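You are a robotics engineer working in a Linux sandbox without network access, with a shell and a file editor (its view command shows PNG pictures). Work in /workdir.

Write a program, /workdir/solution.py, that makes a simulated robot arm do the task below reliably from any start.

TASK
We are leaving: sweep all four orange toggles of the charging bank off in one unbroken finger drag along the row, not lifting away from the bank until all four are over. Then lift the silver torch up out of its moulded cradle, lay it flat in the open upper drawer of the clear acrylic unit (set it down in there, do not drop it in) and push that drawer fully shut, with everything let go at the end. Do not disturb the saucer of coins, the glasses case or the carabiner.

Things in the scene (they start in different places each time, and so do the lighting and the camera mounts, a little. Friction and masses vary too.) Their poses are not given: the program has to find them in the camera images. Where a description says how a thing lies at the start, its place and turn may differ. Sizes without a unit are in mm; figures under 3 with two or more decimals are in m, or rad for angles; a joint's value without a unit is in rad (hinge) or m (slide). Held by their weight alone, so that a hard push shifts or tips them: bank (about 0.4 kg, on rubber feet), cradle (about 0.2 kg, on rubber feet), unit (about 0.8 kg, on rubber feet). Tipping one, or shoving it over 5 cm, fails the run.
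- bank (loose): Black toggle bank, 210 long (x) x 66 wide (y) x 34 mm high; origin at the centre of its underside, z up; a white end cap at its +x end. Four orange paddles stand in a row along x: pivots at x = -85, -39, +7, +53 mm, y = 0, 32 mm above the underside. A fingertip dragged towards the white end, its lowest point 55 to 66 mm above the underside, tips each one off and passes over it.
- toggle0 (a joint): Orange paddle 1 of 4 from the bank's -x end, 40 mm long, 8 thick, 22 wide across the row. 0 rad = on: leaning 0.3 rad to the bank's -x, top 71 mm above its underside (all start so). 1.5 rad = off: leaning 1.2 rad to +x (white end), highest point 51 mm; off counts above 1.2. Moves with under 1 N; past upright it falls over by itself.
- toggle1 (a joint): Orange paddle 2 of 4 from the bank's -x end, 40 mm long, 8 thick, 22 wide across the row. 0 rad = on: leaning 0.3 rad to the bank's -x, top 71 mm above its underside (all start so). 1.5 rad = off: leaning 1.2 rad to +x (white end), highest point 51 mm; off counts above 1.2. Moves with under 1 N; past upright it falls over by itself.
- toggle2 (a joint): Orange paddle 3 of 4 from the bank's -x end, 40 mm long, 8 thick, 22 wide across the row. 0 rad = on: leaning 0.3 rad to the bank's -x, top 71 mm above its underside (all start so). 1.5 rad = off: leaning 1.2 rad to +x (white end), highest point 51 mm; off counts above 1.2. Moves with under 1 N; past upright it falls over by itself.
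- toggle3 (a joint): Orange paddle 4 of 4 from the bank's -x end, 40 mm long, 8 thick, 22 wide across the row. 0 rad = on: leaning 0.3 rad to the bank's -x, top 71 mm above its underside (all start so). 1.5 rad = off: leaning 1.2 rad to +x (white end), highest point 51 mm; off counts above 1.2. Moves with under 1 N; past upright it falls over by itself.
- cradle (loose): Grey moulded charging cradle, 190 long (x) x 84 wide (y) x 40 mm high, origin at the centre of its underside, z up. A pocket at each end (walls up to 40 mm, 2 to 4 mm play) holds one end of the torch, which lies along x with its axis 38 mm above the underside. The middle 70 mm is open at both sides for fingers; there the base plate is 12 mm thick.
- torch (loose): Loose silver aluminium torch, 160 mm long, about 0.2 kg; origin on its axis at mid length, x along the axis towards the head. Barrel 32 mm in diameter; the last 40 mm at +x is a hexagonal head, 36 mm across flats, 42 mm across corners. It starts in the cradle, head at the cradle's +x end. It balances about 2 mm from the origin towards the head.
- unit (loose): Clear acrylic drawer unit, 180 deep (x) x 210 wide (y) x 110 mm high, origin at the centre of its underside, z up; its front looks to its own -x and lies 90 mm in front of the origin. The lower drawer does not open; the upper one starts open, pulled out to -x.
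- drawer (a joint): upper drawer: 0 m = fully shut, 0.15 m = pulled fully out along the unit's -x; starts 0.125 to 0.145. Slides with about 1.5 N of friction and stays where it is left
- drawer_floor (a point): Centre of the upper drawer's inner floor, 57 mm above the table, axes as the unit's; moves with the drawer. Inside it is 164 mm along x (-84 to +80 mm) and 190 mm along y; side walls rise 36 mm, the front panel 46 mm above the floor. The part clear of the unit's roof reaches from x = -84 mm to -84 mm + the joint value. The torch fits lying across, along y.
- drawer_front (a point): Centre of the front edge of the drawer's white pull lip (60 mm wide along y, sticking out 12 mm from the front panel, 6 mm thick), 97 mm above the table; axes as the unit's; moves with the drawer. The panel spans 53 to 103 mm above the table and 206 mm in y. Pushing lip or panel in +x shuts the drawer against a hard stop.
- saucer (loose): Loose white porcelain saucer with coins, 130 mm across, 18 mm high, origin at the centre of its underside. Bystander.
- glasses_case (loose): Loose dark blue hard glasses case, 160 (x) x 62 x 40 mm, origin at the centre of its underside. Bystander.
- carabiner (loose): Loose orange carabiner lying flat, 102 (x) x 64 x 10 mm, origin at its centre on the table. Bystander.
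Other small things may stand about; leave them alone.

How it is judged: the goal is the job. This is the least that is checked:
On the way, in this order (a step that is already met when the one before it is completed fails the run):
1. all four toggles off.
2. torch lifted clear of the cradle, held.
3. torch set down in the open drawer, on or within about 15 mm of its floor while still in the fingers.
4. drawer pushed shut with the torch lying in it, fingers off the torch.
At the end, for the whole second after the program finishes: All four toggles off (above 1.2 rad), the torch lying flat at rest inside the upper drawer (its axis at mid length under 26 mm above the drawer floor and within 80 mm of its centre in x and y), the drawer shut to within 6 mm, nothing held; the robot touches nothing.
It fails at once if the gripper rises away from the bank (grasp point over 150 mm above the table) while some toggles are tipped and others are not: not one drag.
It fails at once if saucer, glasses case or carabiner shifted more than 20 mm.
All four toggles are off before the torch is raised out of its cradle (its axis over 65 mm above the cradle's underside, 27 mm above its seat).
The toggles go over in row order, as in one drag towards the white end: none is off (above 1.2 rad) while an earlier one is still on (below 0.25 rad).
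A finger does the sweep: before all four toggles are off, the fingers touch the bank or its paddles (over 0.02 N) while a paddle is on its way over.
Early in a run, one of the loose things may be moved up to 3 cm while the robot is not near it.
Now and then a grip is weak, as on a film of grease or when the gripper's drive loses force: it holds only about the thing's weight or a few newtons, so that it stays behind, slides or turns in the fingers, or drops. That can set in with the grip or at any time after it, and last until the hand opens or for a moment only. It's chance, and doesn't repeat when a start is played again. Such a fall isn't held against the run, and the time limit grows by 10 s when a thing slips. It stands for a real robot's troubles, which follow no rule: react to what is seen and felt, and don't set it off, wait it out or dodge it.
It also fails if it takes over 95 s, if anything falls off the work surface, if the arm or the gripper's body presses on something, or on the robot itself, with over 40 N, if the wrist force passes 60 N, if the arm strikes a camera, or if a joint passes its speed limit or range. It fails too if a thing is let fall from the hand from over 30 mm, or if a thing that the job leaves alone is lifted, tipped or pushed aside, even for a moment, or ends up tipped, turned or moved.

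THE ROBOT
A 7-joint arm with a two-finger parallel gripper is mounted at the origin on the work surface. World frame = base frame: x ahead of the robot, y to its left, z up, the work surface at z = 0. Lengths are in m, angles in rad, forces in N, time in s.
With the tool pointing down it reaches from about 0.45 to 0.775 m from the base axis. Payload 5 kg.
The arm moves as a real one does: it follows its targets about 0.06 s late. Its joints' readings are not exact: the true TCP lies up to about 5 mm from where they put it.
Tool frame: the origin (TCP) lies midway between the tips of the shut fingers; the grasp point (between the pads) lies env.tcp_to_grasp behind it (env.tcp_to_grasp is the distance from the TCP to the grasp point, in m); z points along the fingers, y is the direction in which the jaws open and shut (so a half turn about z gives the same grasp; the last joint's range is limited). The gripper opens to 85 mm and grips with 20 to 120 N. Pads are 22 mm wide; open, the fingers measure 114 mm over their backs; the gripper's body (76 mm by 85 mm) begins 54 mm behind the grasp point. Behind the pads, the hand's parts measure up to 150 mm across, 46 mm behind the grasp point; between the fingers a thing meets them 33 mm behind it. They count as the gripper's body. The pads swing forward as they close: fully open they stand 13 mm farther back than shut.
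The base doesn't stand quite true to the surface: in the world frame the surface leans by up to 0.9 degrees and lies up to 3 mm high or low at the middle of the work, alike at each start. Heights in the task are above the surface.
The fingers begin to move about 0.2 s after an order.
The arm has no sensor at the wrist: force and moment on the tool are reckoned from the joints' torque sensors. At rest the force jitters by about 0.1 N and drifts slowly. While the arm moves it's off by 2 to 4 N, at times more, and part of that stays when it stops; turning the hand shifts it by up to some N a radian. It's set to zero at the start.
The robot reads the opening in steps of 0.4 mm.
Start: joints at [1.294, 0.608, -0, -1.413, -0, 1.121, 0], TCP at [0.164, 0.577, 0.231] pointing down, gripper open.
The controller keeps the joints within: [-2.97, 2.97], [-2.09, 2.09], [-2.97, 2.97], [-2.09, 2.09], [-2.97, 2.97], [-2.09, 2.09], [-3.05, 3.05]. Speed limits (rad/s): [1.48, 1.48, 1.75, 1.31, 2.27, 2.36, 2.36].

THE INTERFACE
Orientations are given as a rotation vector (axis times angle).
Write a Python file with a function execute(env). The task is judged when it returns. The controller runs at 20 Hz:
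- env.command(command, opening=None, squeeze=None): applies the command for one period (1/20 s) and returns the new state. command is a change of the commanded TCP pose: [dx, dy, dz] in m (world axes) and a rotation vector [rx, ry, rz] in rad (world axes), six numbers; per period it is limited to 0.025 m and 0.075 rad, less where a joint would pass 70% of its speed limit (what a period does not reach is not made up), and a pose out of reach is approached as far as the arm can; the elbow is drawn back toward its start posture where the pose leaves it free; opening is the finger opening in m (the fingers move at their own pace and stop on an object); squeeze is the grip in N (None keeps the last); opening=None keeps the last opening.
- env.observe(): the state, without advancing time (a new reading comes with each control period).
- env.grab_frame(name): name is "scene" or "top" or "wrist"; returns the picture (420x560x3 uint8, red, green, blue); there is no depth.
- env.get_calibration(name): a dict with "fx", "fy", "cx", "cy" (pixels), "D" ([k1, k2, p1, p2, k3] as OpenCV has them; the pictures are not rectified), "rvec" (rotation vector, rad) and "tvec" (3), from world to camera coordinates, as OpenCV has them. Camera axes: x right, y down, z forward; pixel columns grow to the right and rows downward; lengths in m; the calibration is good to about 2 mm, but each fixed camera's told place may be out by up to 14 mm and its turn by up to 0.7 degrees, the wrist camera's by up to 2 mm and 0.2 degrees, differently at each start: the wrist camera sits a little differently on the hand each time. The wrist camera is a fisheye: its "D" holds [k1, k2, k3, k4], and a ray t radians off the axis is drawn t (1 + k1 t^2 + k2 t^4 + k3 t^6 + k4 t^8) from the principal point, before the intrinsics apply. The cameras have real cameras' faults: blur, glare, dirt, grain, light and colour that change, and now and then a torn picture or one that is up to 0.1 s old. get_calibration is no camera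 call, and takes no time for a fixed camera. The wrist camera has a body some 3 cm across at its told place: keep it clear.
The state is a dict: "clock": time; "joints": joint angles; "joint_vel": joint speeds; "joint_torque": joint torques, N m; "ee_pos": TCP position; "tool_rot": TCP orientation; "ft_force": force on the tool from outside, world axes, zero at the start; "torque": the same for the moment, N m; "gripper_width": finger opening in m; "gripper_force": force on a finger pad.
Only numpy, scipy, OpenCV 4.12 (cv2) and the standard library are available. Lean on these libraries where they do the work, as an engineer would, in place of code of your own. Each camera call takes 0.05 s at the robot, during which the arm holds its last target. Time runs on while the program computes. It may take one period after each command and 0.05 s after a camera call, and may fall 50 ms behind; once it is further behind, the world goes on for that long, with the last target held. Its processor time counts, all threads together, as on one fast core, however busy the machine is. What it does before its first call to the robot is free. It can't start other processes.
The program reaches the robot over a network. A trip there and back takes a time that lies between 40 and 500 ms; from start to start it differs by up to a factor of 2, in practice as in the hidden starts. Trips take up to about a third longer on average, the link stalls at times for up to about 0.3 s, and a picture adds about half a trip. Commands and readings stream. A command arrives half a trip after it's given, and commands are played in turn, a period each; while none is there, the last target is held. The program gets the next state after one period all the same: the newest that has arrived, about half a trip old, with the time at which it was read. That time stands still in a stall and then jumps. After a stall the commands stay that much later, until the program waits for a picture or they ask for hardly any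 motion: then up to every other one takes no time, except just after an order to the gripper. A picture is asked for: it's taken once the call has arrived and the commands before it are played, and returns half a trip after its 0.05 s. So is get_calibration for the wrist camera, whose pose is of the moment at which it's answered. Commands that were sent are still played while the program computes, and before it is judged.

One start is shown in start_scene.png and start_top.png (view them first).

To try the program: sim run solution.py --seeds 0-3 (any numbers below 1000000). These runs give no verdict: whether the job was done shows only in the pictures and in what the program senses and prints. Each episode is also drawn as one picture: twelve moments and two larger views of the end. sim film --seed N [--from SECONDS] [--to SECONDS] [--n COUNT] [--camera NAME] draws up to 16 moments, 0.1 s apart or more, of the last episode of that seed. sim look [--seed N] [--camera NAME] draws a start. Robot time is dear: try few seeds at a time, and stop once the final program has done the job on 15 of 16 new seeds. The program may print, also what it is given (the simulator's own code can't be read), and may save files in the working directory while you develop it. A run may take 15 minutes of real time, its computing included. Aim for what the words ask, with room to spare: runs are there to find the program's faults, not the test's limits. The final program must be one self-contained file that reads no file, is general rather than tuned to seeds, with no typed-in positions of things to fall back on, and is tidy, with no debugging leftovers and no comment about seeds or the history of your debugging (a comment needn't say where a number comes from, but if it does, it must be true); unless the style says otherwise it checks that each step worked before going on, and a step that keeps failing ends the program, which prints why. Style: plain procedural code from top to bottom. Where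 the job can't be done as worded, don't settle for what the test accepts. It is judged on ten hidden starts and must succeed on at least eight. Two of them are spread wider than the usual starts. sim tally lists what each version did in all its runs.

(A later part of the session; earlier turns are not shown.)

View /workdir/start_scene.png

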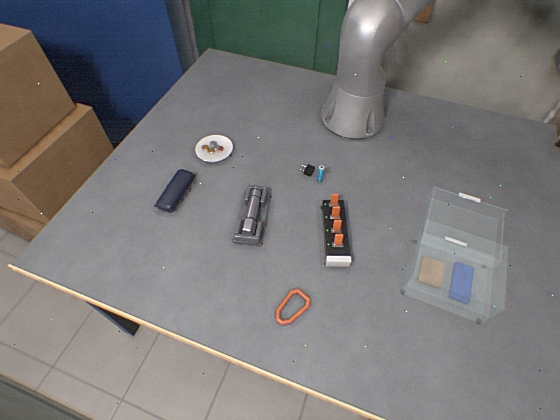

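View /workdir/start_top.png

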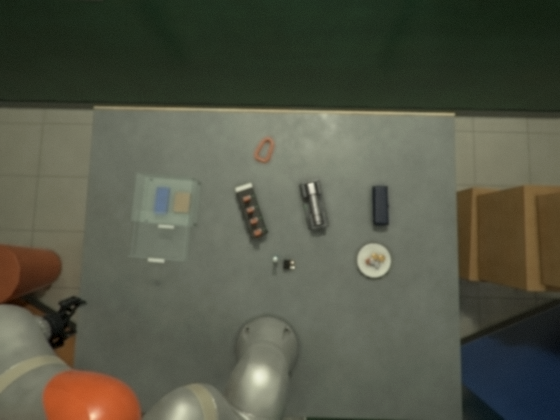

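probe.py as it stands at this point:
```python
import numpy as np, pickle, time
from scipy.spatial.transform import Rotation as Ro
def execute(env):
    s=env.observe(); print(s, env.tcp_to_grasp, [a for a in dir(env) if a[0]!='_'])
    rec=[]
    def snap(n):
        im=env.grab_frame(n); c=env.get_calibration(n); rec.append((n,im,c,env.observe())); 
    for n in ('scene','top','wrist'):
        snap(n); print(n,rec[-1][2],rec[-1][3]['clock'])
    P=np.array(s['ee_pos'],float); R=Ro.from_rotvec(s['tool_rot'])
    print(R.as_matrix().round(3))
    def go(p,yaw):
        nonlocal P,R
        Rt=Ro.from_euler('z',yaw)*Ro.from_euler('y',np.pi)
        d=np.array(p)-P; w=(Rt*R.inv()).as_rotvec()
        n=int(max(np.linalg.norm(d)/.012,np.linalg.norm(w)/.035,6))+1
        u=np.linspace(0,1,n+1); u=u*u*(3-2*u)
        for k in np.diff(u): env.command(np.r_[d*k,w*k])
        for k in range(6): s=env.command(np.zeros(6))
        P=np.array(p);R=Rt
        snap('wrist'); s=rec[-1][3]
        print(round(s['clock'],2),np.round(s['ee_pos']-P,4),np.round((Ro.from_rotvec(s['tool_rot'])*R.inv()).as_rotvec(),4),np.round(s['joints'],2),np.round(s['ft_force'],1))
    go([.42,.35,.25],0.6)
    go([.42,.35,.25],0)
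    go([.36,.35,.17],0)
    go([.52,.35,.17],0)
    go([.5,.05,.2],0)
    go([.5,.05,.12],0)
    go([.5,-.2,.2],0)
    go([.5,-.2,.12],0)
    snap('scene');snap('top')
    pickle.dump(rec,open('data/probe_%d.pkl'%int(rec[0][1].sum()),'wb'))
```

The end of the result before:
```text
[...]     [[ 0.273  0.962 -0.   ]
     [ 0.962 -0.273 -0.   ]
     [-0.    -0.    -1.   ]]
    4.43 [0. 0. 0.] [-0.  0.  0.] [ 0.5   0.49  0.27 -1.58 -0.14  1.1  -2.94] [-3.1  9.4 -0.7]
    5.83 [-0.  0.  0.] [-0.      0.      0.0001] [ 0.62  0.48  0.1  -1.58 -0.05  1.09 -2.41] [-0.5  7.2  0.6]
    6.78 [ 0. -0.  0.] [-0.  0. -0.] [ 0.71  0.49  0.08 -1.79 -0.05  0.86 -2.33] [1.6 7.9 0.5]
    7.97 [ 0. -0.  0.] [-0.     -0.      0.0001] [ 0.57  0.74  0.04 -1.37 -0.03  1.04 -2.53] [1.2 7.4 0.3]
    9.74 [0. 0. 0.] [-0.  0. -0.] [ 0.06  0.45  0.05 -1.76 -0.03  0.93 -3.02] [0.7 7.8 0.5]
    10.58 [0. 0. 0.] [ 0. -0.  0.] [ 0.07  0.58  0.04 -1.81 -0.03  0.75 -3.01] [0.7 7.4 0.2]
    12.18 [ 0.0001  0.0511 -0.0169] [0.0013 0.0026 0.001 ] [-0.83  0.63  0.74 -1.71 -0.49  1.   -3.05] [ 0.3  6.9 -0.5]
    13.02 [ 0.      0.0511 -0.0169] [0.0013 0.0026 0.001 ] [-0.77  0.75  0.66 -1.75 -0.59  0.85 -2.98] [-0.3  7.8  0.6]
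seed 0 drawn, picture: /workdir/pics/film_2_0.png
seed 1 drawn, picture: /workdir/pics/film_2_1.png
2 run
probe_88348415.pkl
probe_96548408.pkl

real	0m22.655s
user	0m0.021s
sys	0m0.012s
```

```bash
cd /workdir; cat > v.py <<'E'
import pickle,glob,cv2,numpy as np
from scipy.spatial.transform import Rotation as Ro
for k,f in enumerate(sorted(glob.glob('data/probe*'))):
    r=pickle.load(open(f,'rb'))
    I=[x[1][...,::-1] for x in r[3:11]]+[r[1][1][...,::-1]]
    cv2.imwrite(f'm{k}.png',np.vstack([np.hstack(I[i:i+3]) for i in (0,3,6)]))
    for n,im,c,s in r[:5]:
        R=Ro.from_rotvec(c['rvec']).as_matrix(); C=-R.T@c['tvec']
        T=Ro.from_rotvec(s['tool_rot']).as_matrix()
        print(n,C.round(4)); 
        if n=='wrist': print((T.T@(C-s['ee_pos'])).round(4),(T.T@R.T).round(4).tolist())
E
python3 v.py
```

View /workdir/m0.png

View /workdir/m1.png

```text
scene [1.0673 0.0771 0.8375]
top [ 0.4381 -0.0788  1.2372]
wrist [0.1874 0.6424 0.3746]
[ 0.0692  0.0047 -0.1433] [[-0.0011, -0.9622, -0.2722], [1.0, -0.0007, -0.0015], [0.0013, -0.2722, 0.9622]]
wrist [0.3603 0.3148 0.3933]
[ 0.0692  0.0047 -0.1433] [[-0.0011, -0.9622, -0.2722], [1.0, -0.0007, -0.0015], [0.0013, -0.2722, 0.9622]]
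wrist [0.3508 0.3547 0.3933]
[ 0.0691  0.0047 -0.1433] [[-0.0011, -0.9622, -0.2723], [1.0, -0.0008, -0.0015], [0.0013, -0.2723, 0.9622]]
scene [1.0613 0.0959 0.8836]
top [ 0.4654 -0.0923  1.2223]
wrist [0.1874 0.6424 0.3746]
[ 0.0692  0.0047 -0.1432] [[-0.0011, -0.9622, -0.2723], [1.0, -0.0007, -0.0015], [0.0013, -0.2723, 0.9622]]
wrist [0.3603 0.3148 0.3932]
[ 0.0692  0.0047 -0.1433] [[-0.0011, -0.9622, -0.2722], [1.0, -0.0007, -0.0016], [0.0013, -0.2722, 0.9622]]
wrist [0.3508 0.3547 0.3932]
[ 0.0692  0.0047 -0.1432] [[-0.001, -0.9622, -0.2722], [1.0, -0.0006, -0.0015], [0.0013, -0.2722, 0.9622]]
```

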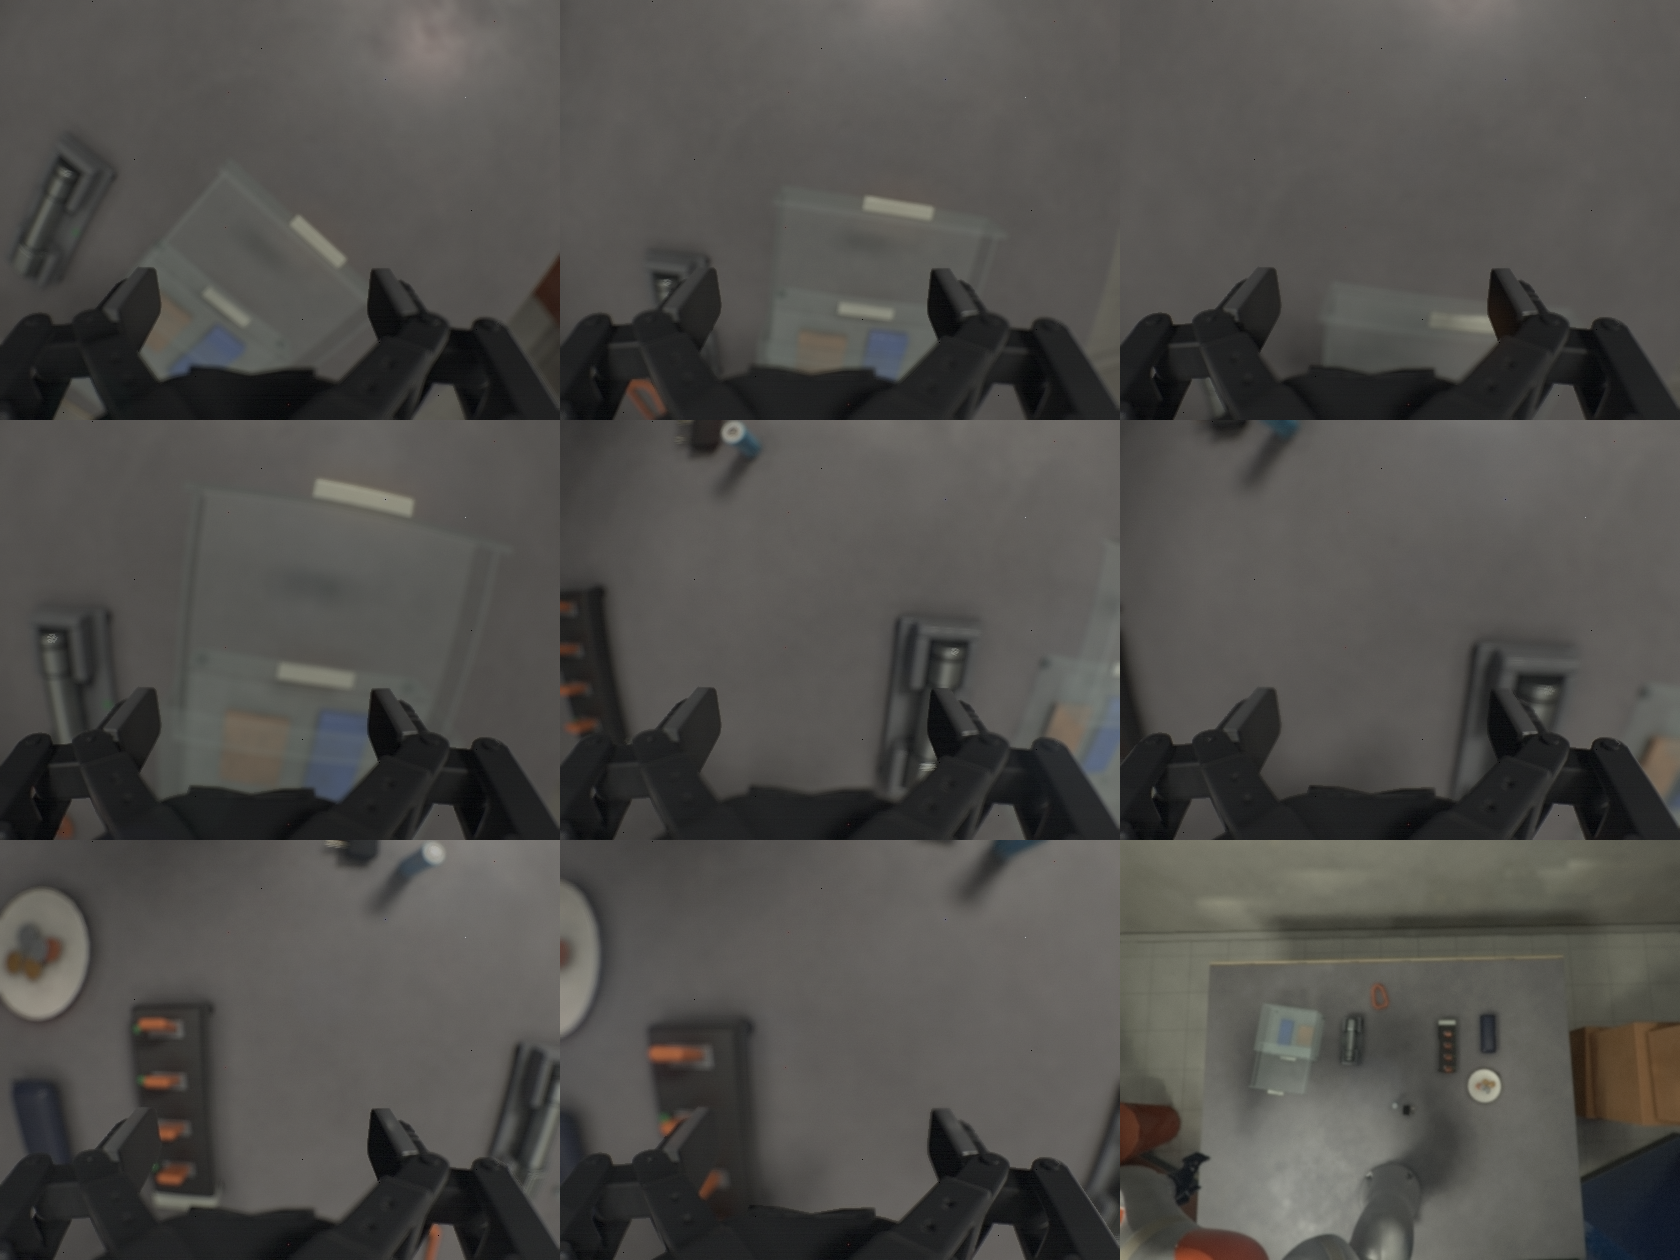

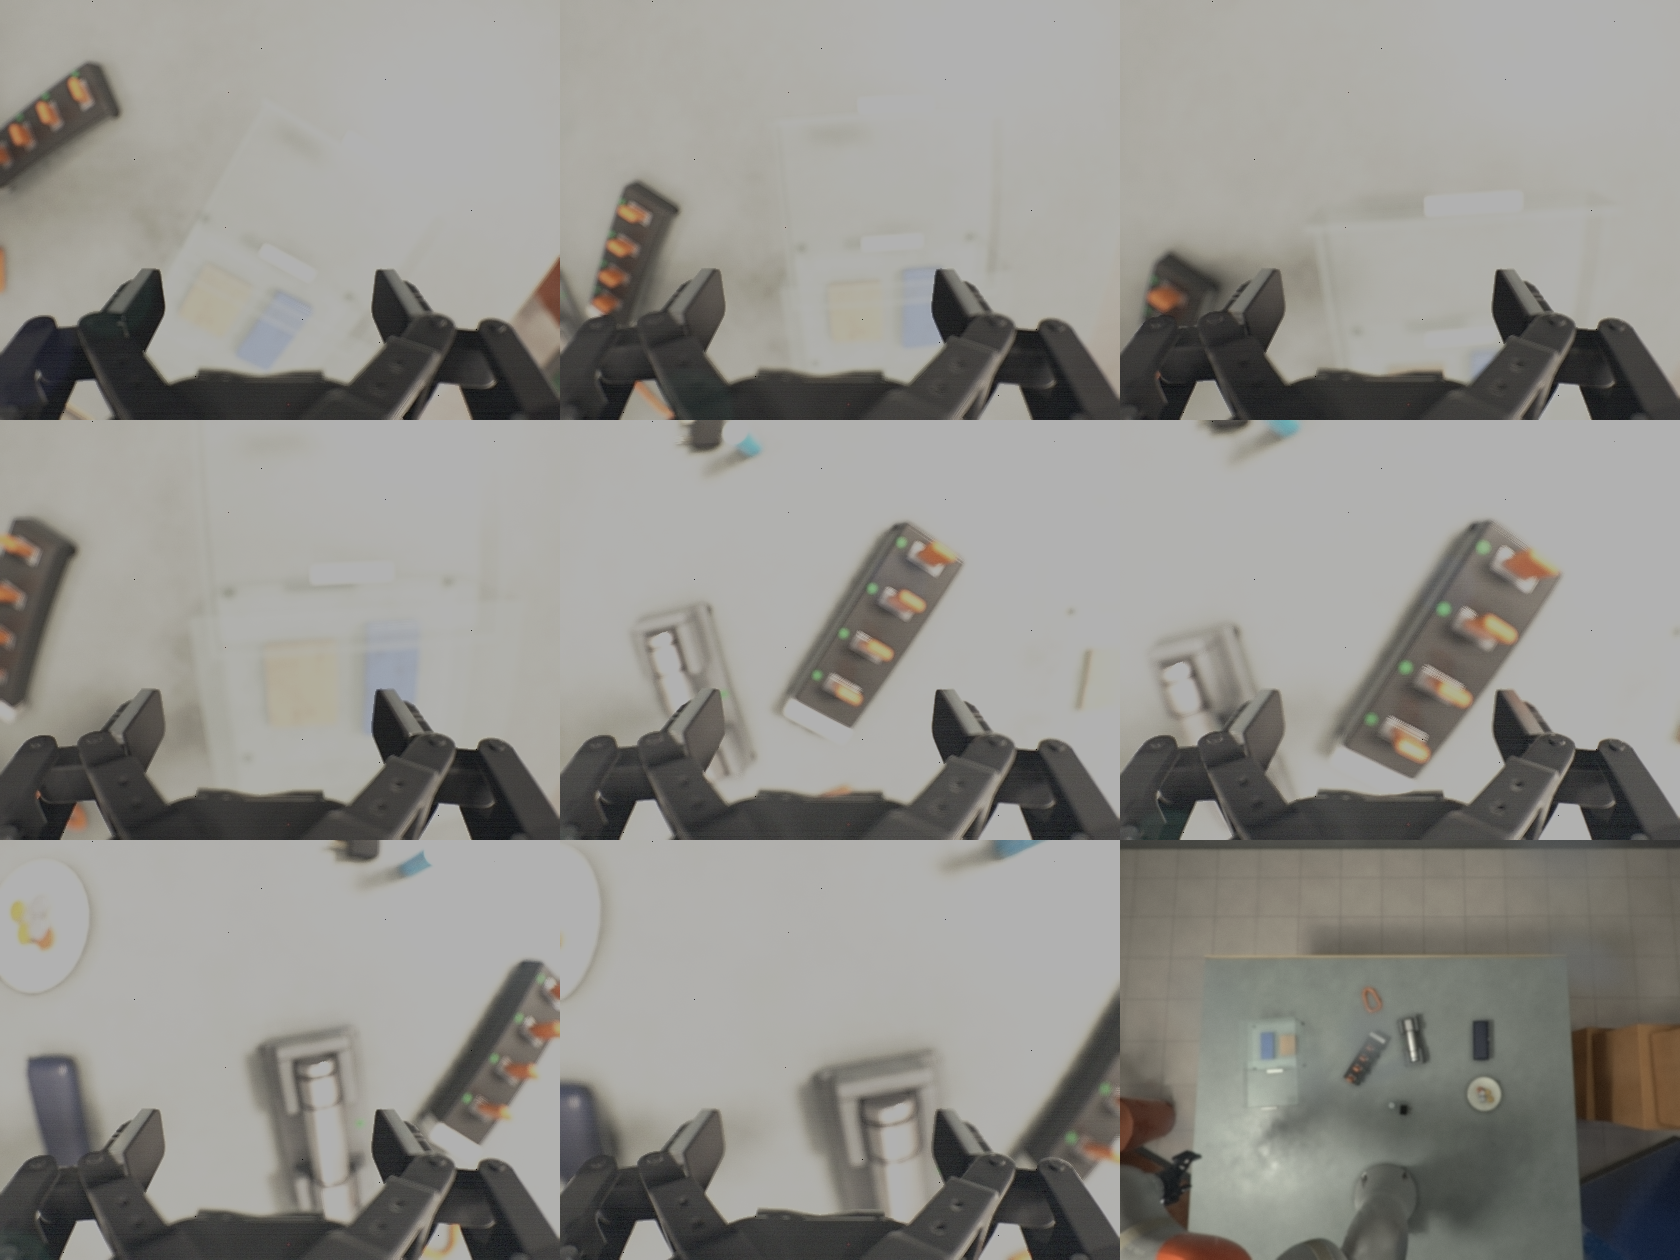

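```bash
cd /workdir; mkdir -p looks; for s in $(seq 0 23); do for c in top wrist scene; do p=$(sim look --seed $s --camera $c | awk '{print $2}'); cp $p looks/${c}_$s.png; done; done
python3 -c "
import cv2,numpy as np
I=[cv2.imread(f'looks/top_{i}.png')[90:330,80:480] for i in range(24)]
cv2.imwrite('m0.png',np.vstack([np.hstack(I[i:i+4]) for i in range(0,24,4)]))
I=[cv2.resize(cv2.imread(f'looks/wrist_{i}.png'),(280,210),interpolation=cv2.INTER_AREA) for i in range(24)]
cv2.imwrite('m1.png',np.vstack([np.hstack(I[i:i+6]) for i in range(0,24,6)]))
I=[cv2.imread(f'looks/scene_{i}.png')[120:360,130:560] for i in range(24)]
cv2.imwrite('m2.png',np.vstack([np.hstack(I[i:i+4]) for i in range(0,24,4)]))
"
```

View /workdir/m0.png

View /workdir/m1.png

View /workdir/m2.png

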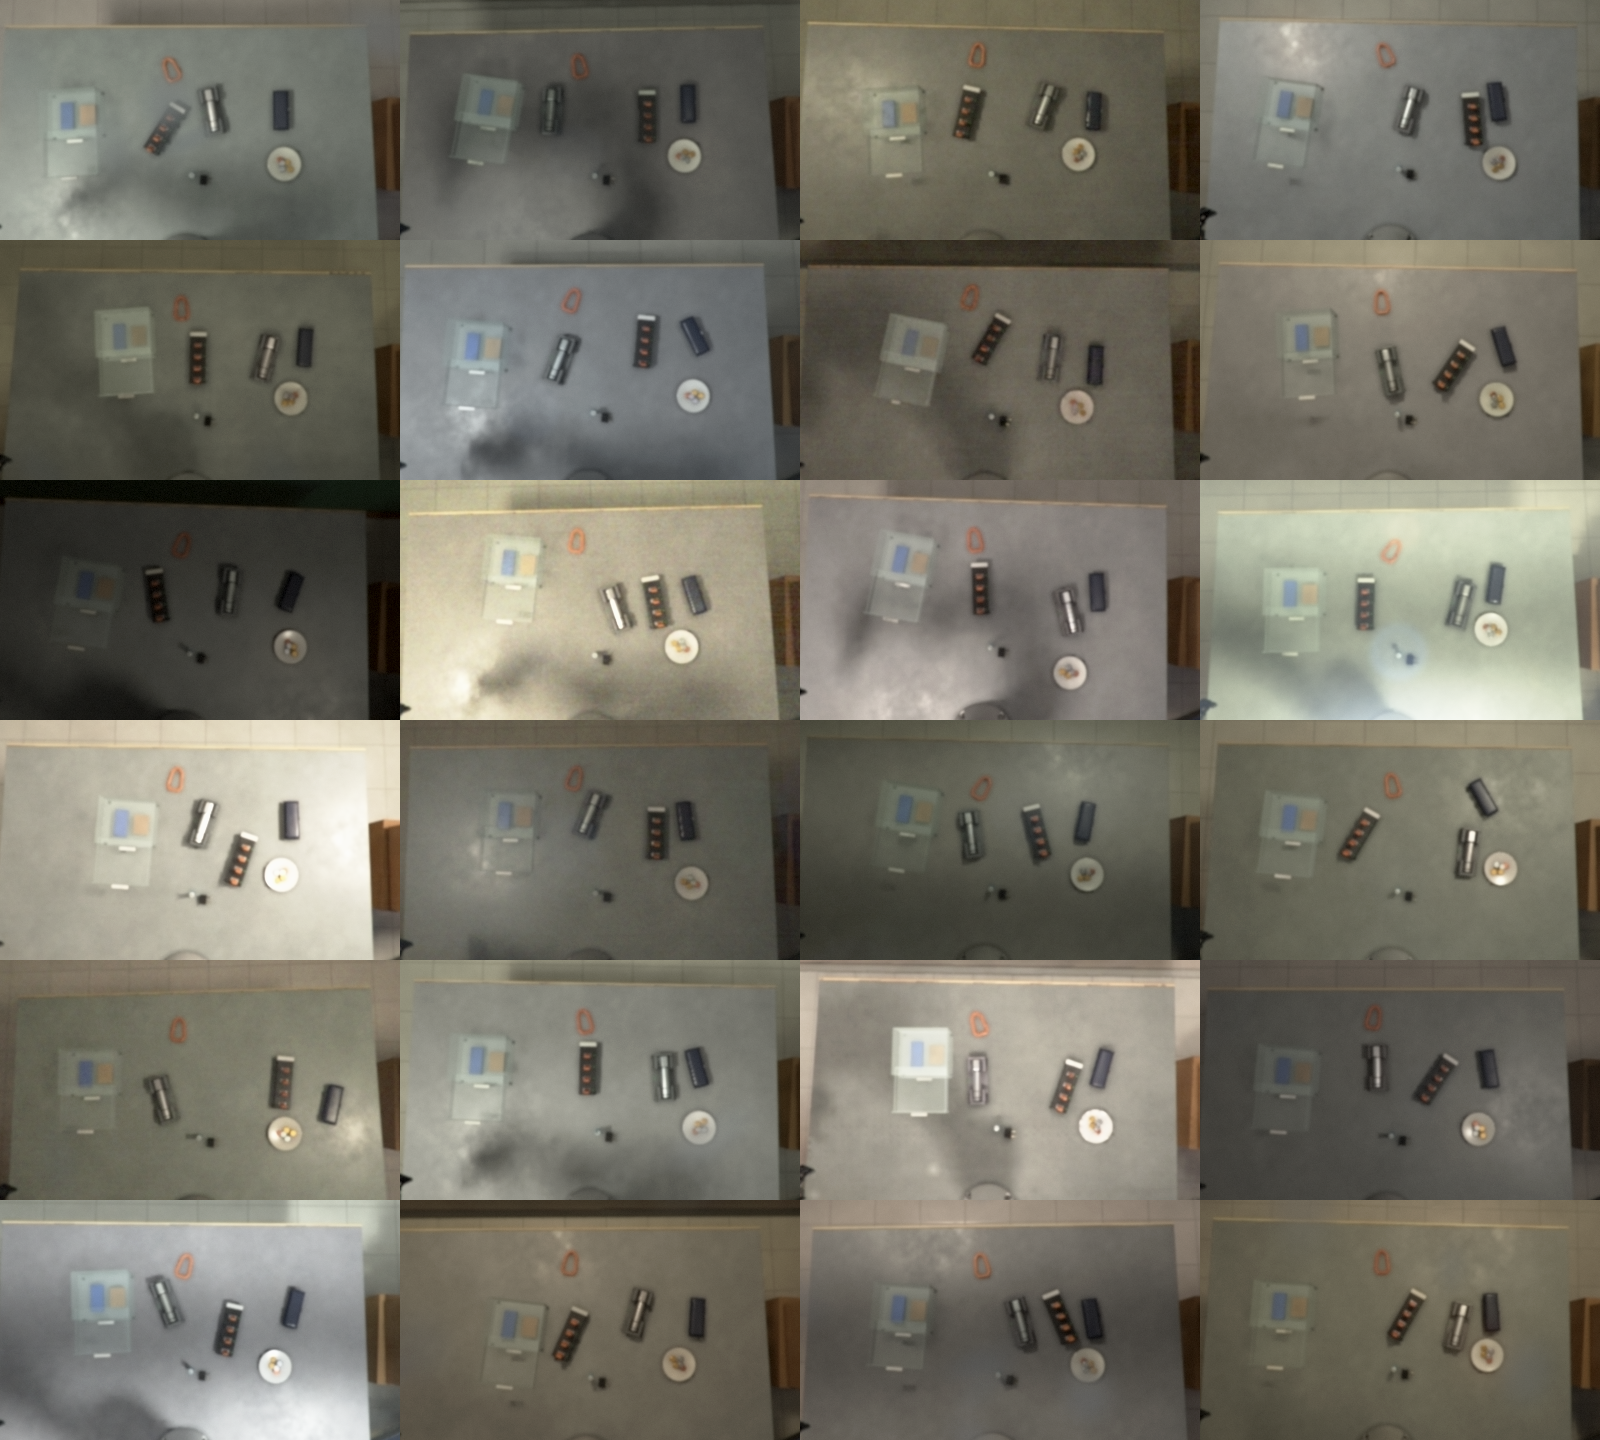

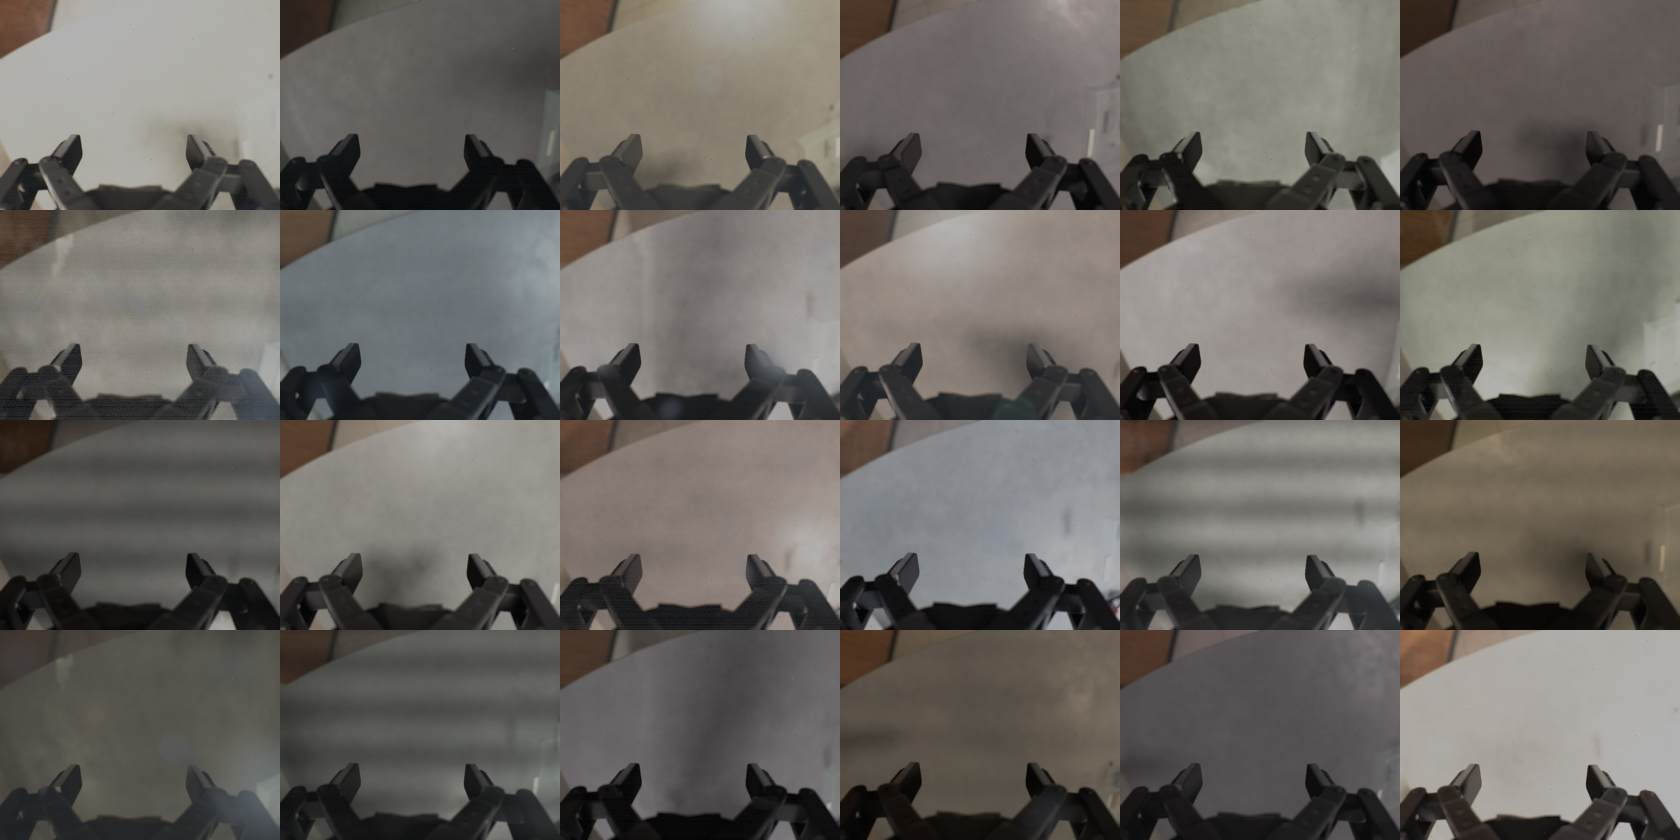

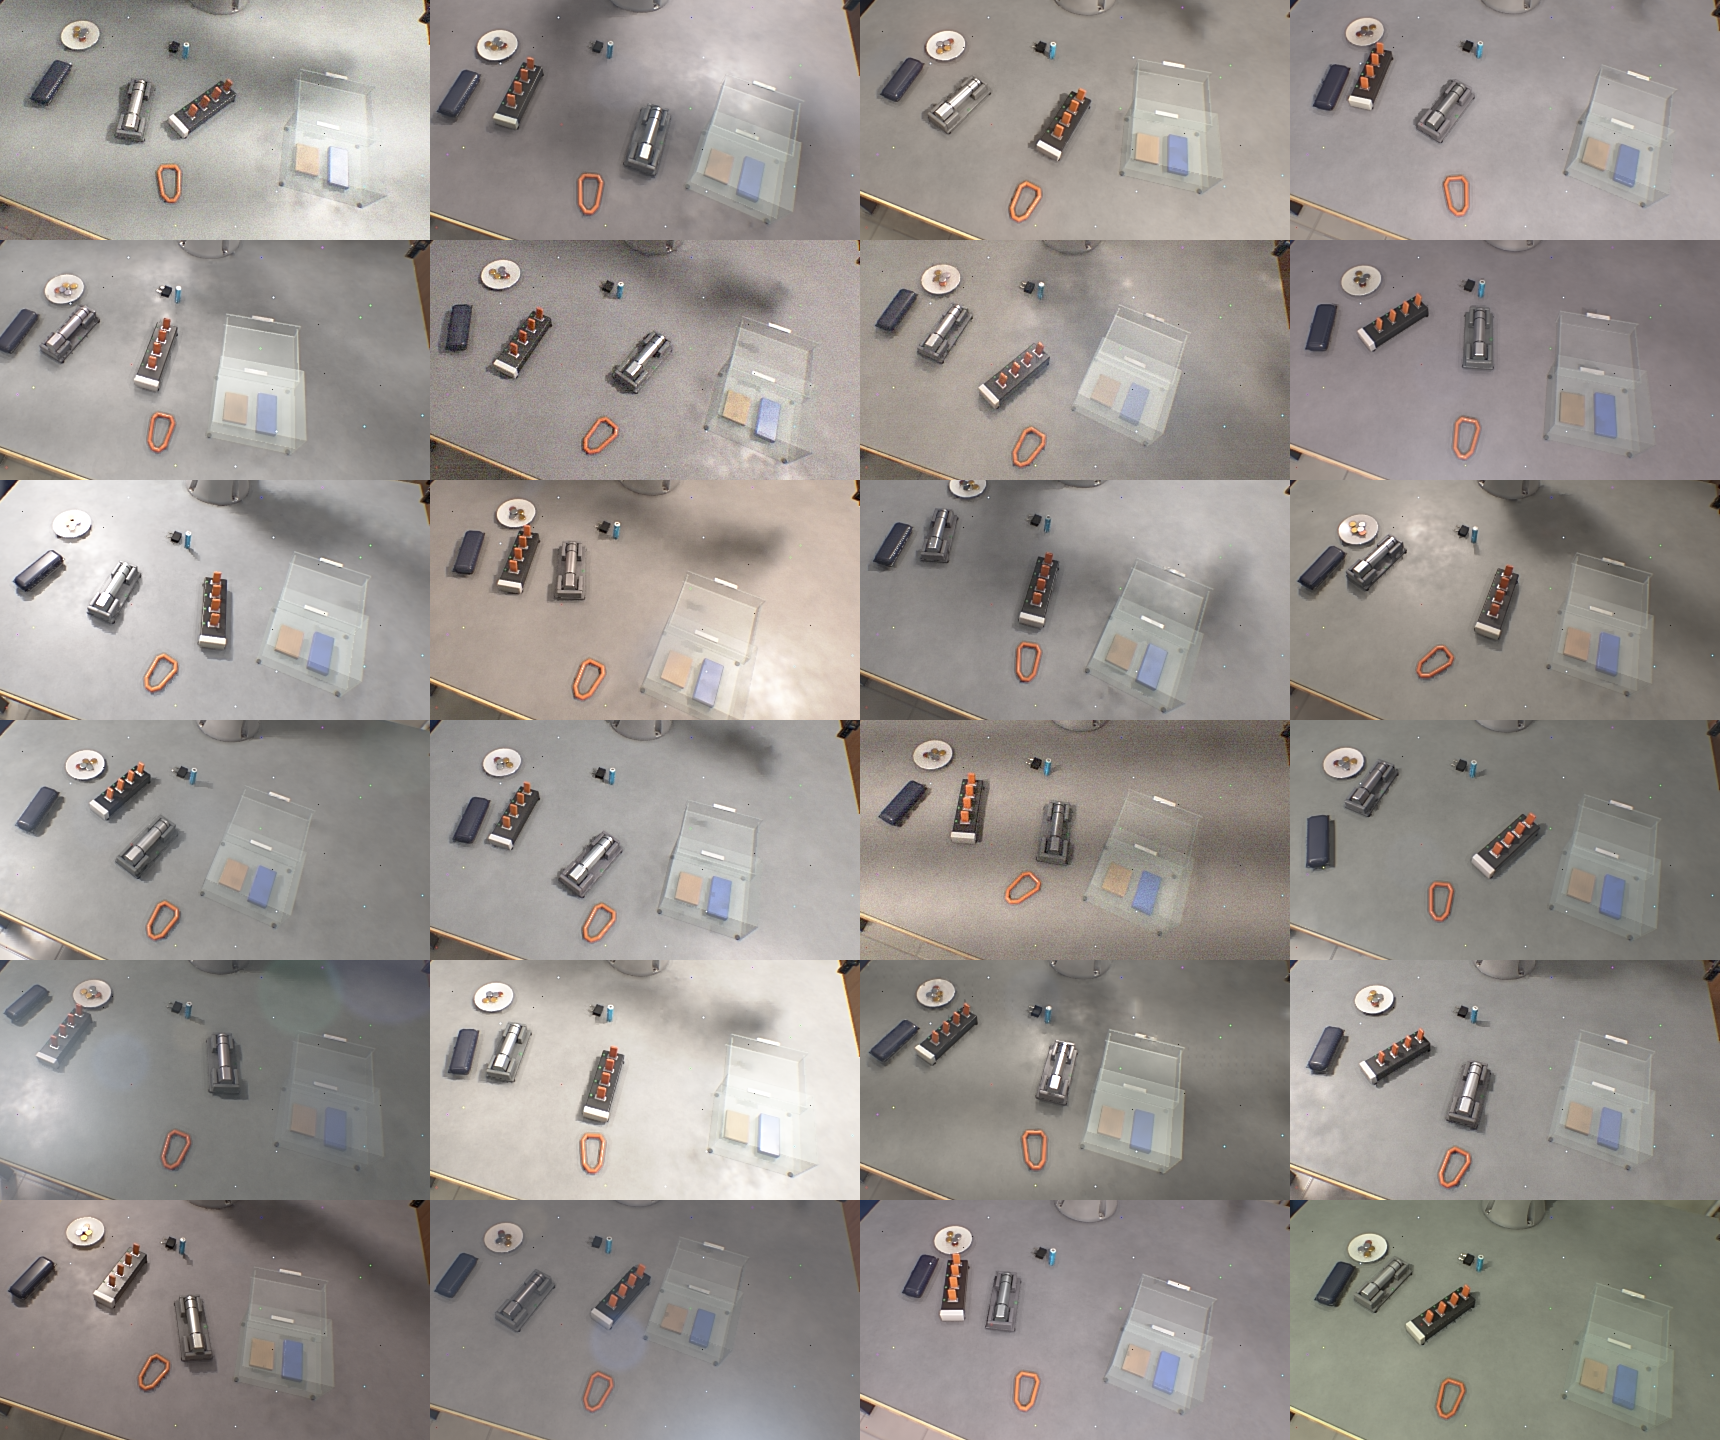

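```bash
cd /workdir; cat > probe.py <<'E'
import numpy as np, pickle, time
from scipy.spatial.transform import Rotation as Ro
def execute(env):
    s=env.observe()
    rec=[]
    def snap(n):
        im=env.grab_frame(n); c=env.get_calibration(n); rec.append((n,im,c,env.observe())); 
    for n in ('scene','top','scene','top'):
        snap(n)
    print(rec[-1][3]['clock'])
    P=np.array(s['ee_pos'],float); R=Ro.from_rotvec(s['tool_rot'])
    def go(p,yaw):
        nonlocal P,R
        Rt=Ro.from_euler('z',yaw)*Ro.from_euler('x',np.pi)
        d=np.array(p)-P; w=(Rt*R.inv()).as_rotvec()
        n=int(max(np.linalg.norm(d)/.012,np.linalg.norm(w)/.045,6))+1
        u=np.linspace(0,1,n+1); u=u*u*(3-2*u)
        for k in np.diff(u): env.command(np.r_[d*k,w*k])
        for k in range(4): s=env.command(np.zeros(6))
        P=np.array(p);R=Rt
        snap('wrist'); s=rec[-1][3]
        print(round(s['clock'],2),np.round(s['ee_pos']-P,4),np.round(s['joints'],2),np.round(s['ft_force'],1))
    h=np.pi/2
    go([.53,.29,.25],h)
    go([.56,.0,.19],h)
    go([.54,-.27,.19],h)
    go([.53,-.22,.17],0)
    go([.56,.06,.17],0)
    go([.54,.35,.22],0)
    snap('scene');snap('top')
    pickle.dump(rec,open('data/p2_%d.pkl'%int(rec[0][1].sum()),'wb')); print(int(rec[0][1].sum()))
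E
sim run probe.py --seeds 8,9,12,16,18,23 | cut -c1-150; ls data
```

```text
seed 8: ran (13.92 s)
  peaks (forces smoothed over 0.04 s; joint_speed as a share of its limit): {'wrist_N': 8.77, 'joint_speed': 0.54}
  printed:
    0.6083
    3.18 [ 0. -0.  0.] [ 0.52  0.6  -0.03 -1.38  0.02  1.17 -1.08] [ 1.4  0.4 -0.6]
    4.89 [ 0. -0. -0.] [ 0.05  0.57 -0.06 -1.59  0.04  0.98 -1.6 ] [1.  1.1 0.6]
    6.5 [-0. -0. -0.] [-0.42  0.66 -0.07 -1.44  0.05  1.04 -2.07] [ 2.   0.8 -0.6]
    8.7 [-0. -0. -0.] [-0.2   0.64 -0.28 -1.56  0.2   0.97 -0.54] [-1.1  6.2  0.2]
    10.35 [-0. -0. -0.] [ 0.21  0.61 -0.14 -1.59  0.1   0.94  0.03] [-2.7  5.5 -0.2]
    12.26 [-0.  0. -0.] [ 0.61  0.72 -0.05 -1.26  0.04  1.17  0.55] [-1.5  5.4 -0. ]
    99592235
seed 9: ran (13.42 s)
  peaks (forces smoothed over 0.04 s; joint_speed as a share of its limit): {'wrist_N': 2.84, 'joint_speed': 0.54}
  printed:
    0.5667
    2.98 [ 0. -0. -0.] [ 0.52  0.6  -0.03 -1.38  0.02  1.17 -1.08] [-0.4  1.4 -0.6]
    4.67 [ 0.     -0.0001 -0.    ] [ 0.05  0.58 -0.06 -1.59  0.04  0.98 -1.6 ] [-0.6  1.  -0.6]
    6.27 [ 0.     -0.0001 -0.    ] [-0.42  0.66 -0.07 -1.44  0.05  1.04 -2.07] [-0.5  1.5 -0.9]
    8.46 [ 0.     -0.0001 -0.    ] [-0.2   0.64 -0.28 -1.56  0.2   0.97 -0.54] [-3.8 -2.5 -0.8]
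    10.1 [ 0.     -0.0001 -0.    ] [ 0.21  0.61 -0.14 -1.59  0.1   0.94  0.03] [-2.7 -2.7 -0.9]
    11.79 [ 0.     -0.0001 -0.    ] [ 0.61  0.72 -0.05 -1.26  0.04  1.17  0.55] [-3.  -3.  -1.4]
    95165703
seed 12: ran (13.83 s)
  peaks (forces smoothed over 0.04 s; joint_speed as a share of its limit): {'wrist_N': 2.75, 'joint_speed': 0.54}
  printed:
    0.625
    3.19 [ 0. -0. -0.] [ 0.52  0.6  -0.03 -1.38  0.02  1.17 -1.08] [-0.6 -0.  -0.3]
    4.91 [0. 0. 0.] [ 0.05  0.57 -0.06 -1.59  0.04  0.98 -1.6 ] [-1.9  0.8 -0.2]
    6.52 [ 0. -0.  0.] [-0.42  0.66 -0.07 -1.44  0.05  1.04 -2.07] [-1.2 -0.5 -0.4]
    8.8 [ 0. -0.  0.] [-0.2   0.64 -0.28 -1.56  0.2   0.97 -0.54] [-0.2  1.8 -0. ]
    10.46 [ 0. -0.  0.] [ 0.21  0.61 -0.14 -1.59  0.1   0.94  0.03] [ 0.2  1.9 -0.9]
    12.17 [ 0. -0.  0.] [ 0.61  0.72 -0.05 -1.26  0.04  1.17  0.55] [0.  1.2 0. ]
    95229491
seed 16: ran (13.26 s)
  peaks (forces smoothed over 0.04 s; joint_speed as a share of its limit): {'wrist_N': 8.91, 'joint_speed': 0.54}
  printed:
    0.4833
    2.88 [ 0. -0.  0.] [ 0.52  0.6  -0.03 -1.38  0.02  1.17 -1.08] [ 0.5 -0.6 -1.1]
    4.52 [ 0. -0.  0.] [ 0.05  0.57 -0.06 -1.59  0.04  0.98 -1.6 ] [ 0.3 -0.1 -0.1]
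    6.07 [-0. -0.  0.] [-0.42  0.66 -0.07 -1.44  0.05  1.04 -2.07] [ 0.5  0.5 -0.3]
    8.32 [-0.     -0.0001  0.    ] [-0.2   0.64 -0.28 -1.56  0.2   0.97 -0.54] [-3.6  1.3  0.4]
    10.05 [ 0. -0.  0.] [ 0.21  0.61 -0.14 -1.59  0.1   0.94  0.03] [-3.6  1.2  1. ]
    11.7 [ 0.0001 -0.      0.    ] [ 0.61  0.72 -0.05 -1.26  0.04  1.17  0.55] [-3.8  1.4 -0.2]
    80427125
seed 18: ran (13.34 s)
  peaks (forces smoothed over 0.04 s; joint_speed as a share of its limit): {'wrist_N': 3.3, 'joint_speed': 0.54}
  printed:
    0.525
    3.08 [ 0. -0.  0.] [ 0.52  0.6  -0.03 -1.38  0.02  1.17 -1.08] [-0.1 -1.5  0.7]
    4.73 [ 0. -0.  0.] [ 0.05  0.57 -0.06 -1.59  0.04  0.98 -1.6 ] [-0.4 -0.3 -0.7]
    6.3 [ 0. -0.  0.] [-0.42  0.66 -0.07 -1.44  0.05  1.04 -2.07] [ 0.2 -1.   0.1]
    8.46 [-0.     -0.0001  0.    ] [-0.2   0.64 -0.28 -1.56  0.2   0.97 -0.54] [2.7 1.2 0.4]
    10.07 [ 0. -0.  0.] [ 0.21  0.61 -0.14 -1.59  0.1   0.94  0.03] [1.8 0.5 0.9]
    11.72 [ 0. -0.  0.] [ 0.61  0.72 -0.05 -1.26  0.04  1.17  0.55] [ 2.2 -0.1  0.1]
    81469762
seed 23: ran (13.97 s)
  peaks (forces smoothed over 0.04 s; joint_speed as a share of its limit): {'wrist_N': 4.88, 'joint_speed': 0.54}
  printed:
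    0.6583
    3.09 [ 0. -0. -0.] [ 0.52  0.6  -0.03 -1.38  0.02  1.17 -1.08] [-0.7  2.1  0.3]
    4.86 [ 0. -0.  0.] [ 0.05  0.57 -0.06 -1.59  0.04  0.98 -1.6 ] [-0.3  3.3  0.6]
    6.47 [ 0. -0.  0.] [-0.42  0.66 -0.07 -1.44  0.05  1.04 -2.07] [-0.5  2.   0.5]
    8.86 [ 0. -0.  0.] [-0.2   0.64 -0.28 -1.56  0.2   0.97 -0.54] [-1.4 -4.1 -0.2]
    10.55 [ 0. -0. -0.] [ 0.21  0.61 -0.14 -1.59  0.1   0.94  0.03] [-1.8 -5.4  0.2]
    12.28 [ 0. -0. -0.] [ 0.61  0.72 -0.05 -1.26  0.04  1.17  0.55] [-2.7 -5.2 -0. ]
    81802351
seed 8 drawn, picture: /workdir/pics/film_8_8.png
seed 9 drawn, picture: /workdir/pics/film_8_9.png
seed 12 drawn, picture: /workdir/pics/film_8_12.png
seed 16 drawn, picture: /workdir/pics/film_8_16.png
seed 18 drawn, picture: /workdir/pics/film_8_18.png
seed 23 drawn, picture: /workdir/pics/film_8_23.png
6 run
p2_80427125.pkl
p2_81469762.pkl
p2_81802351.pkl
p2_95165703.pkl
p2_95229491.pkl
p2_99592235.pkl
probe_88348415.pkl
probe_96548408.pkl
```

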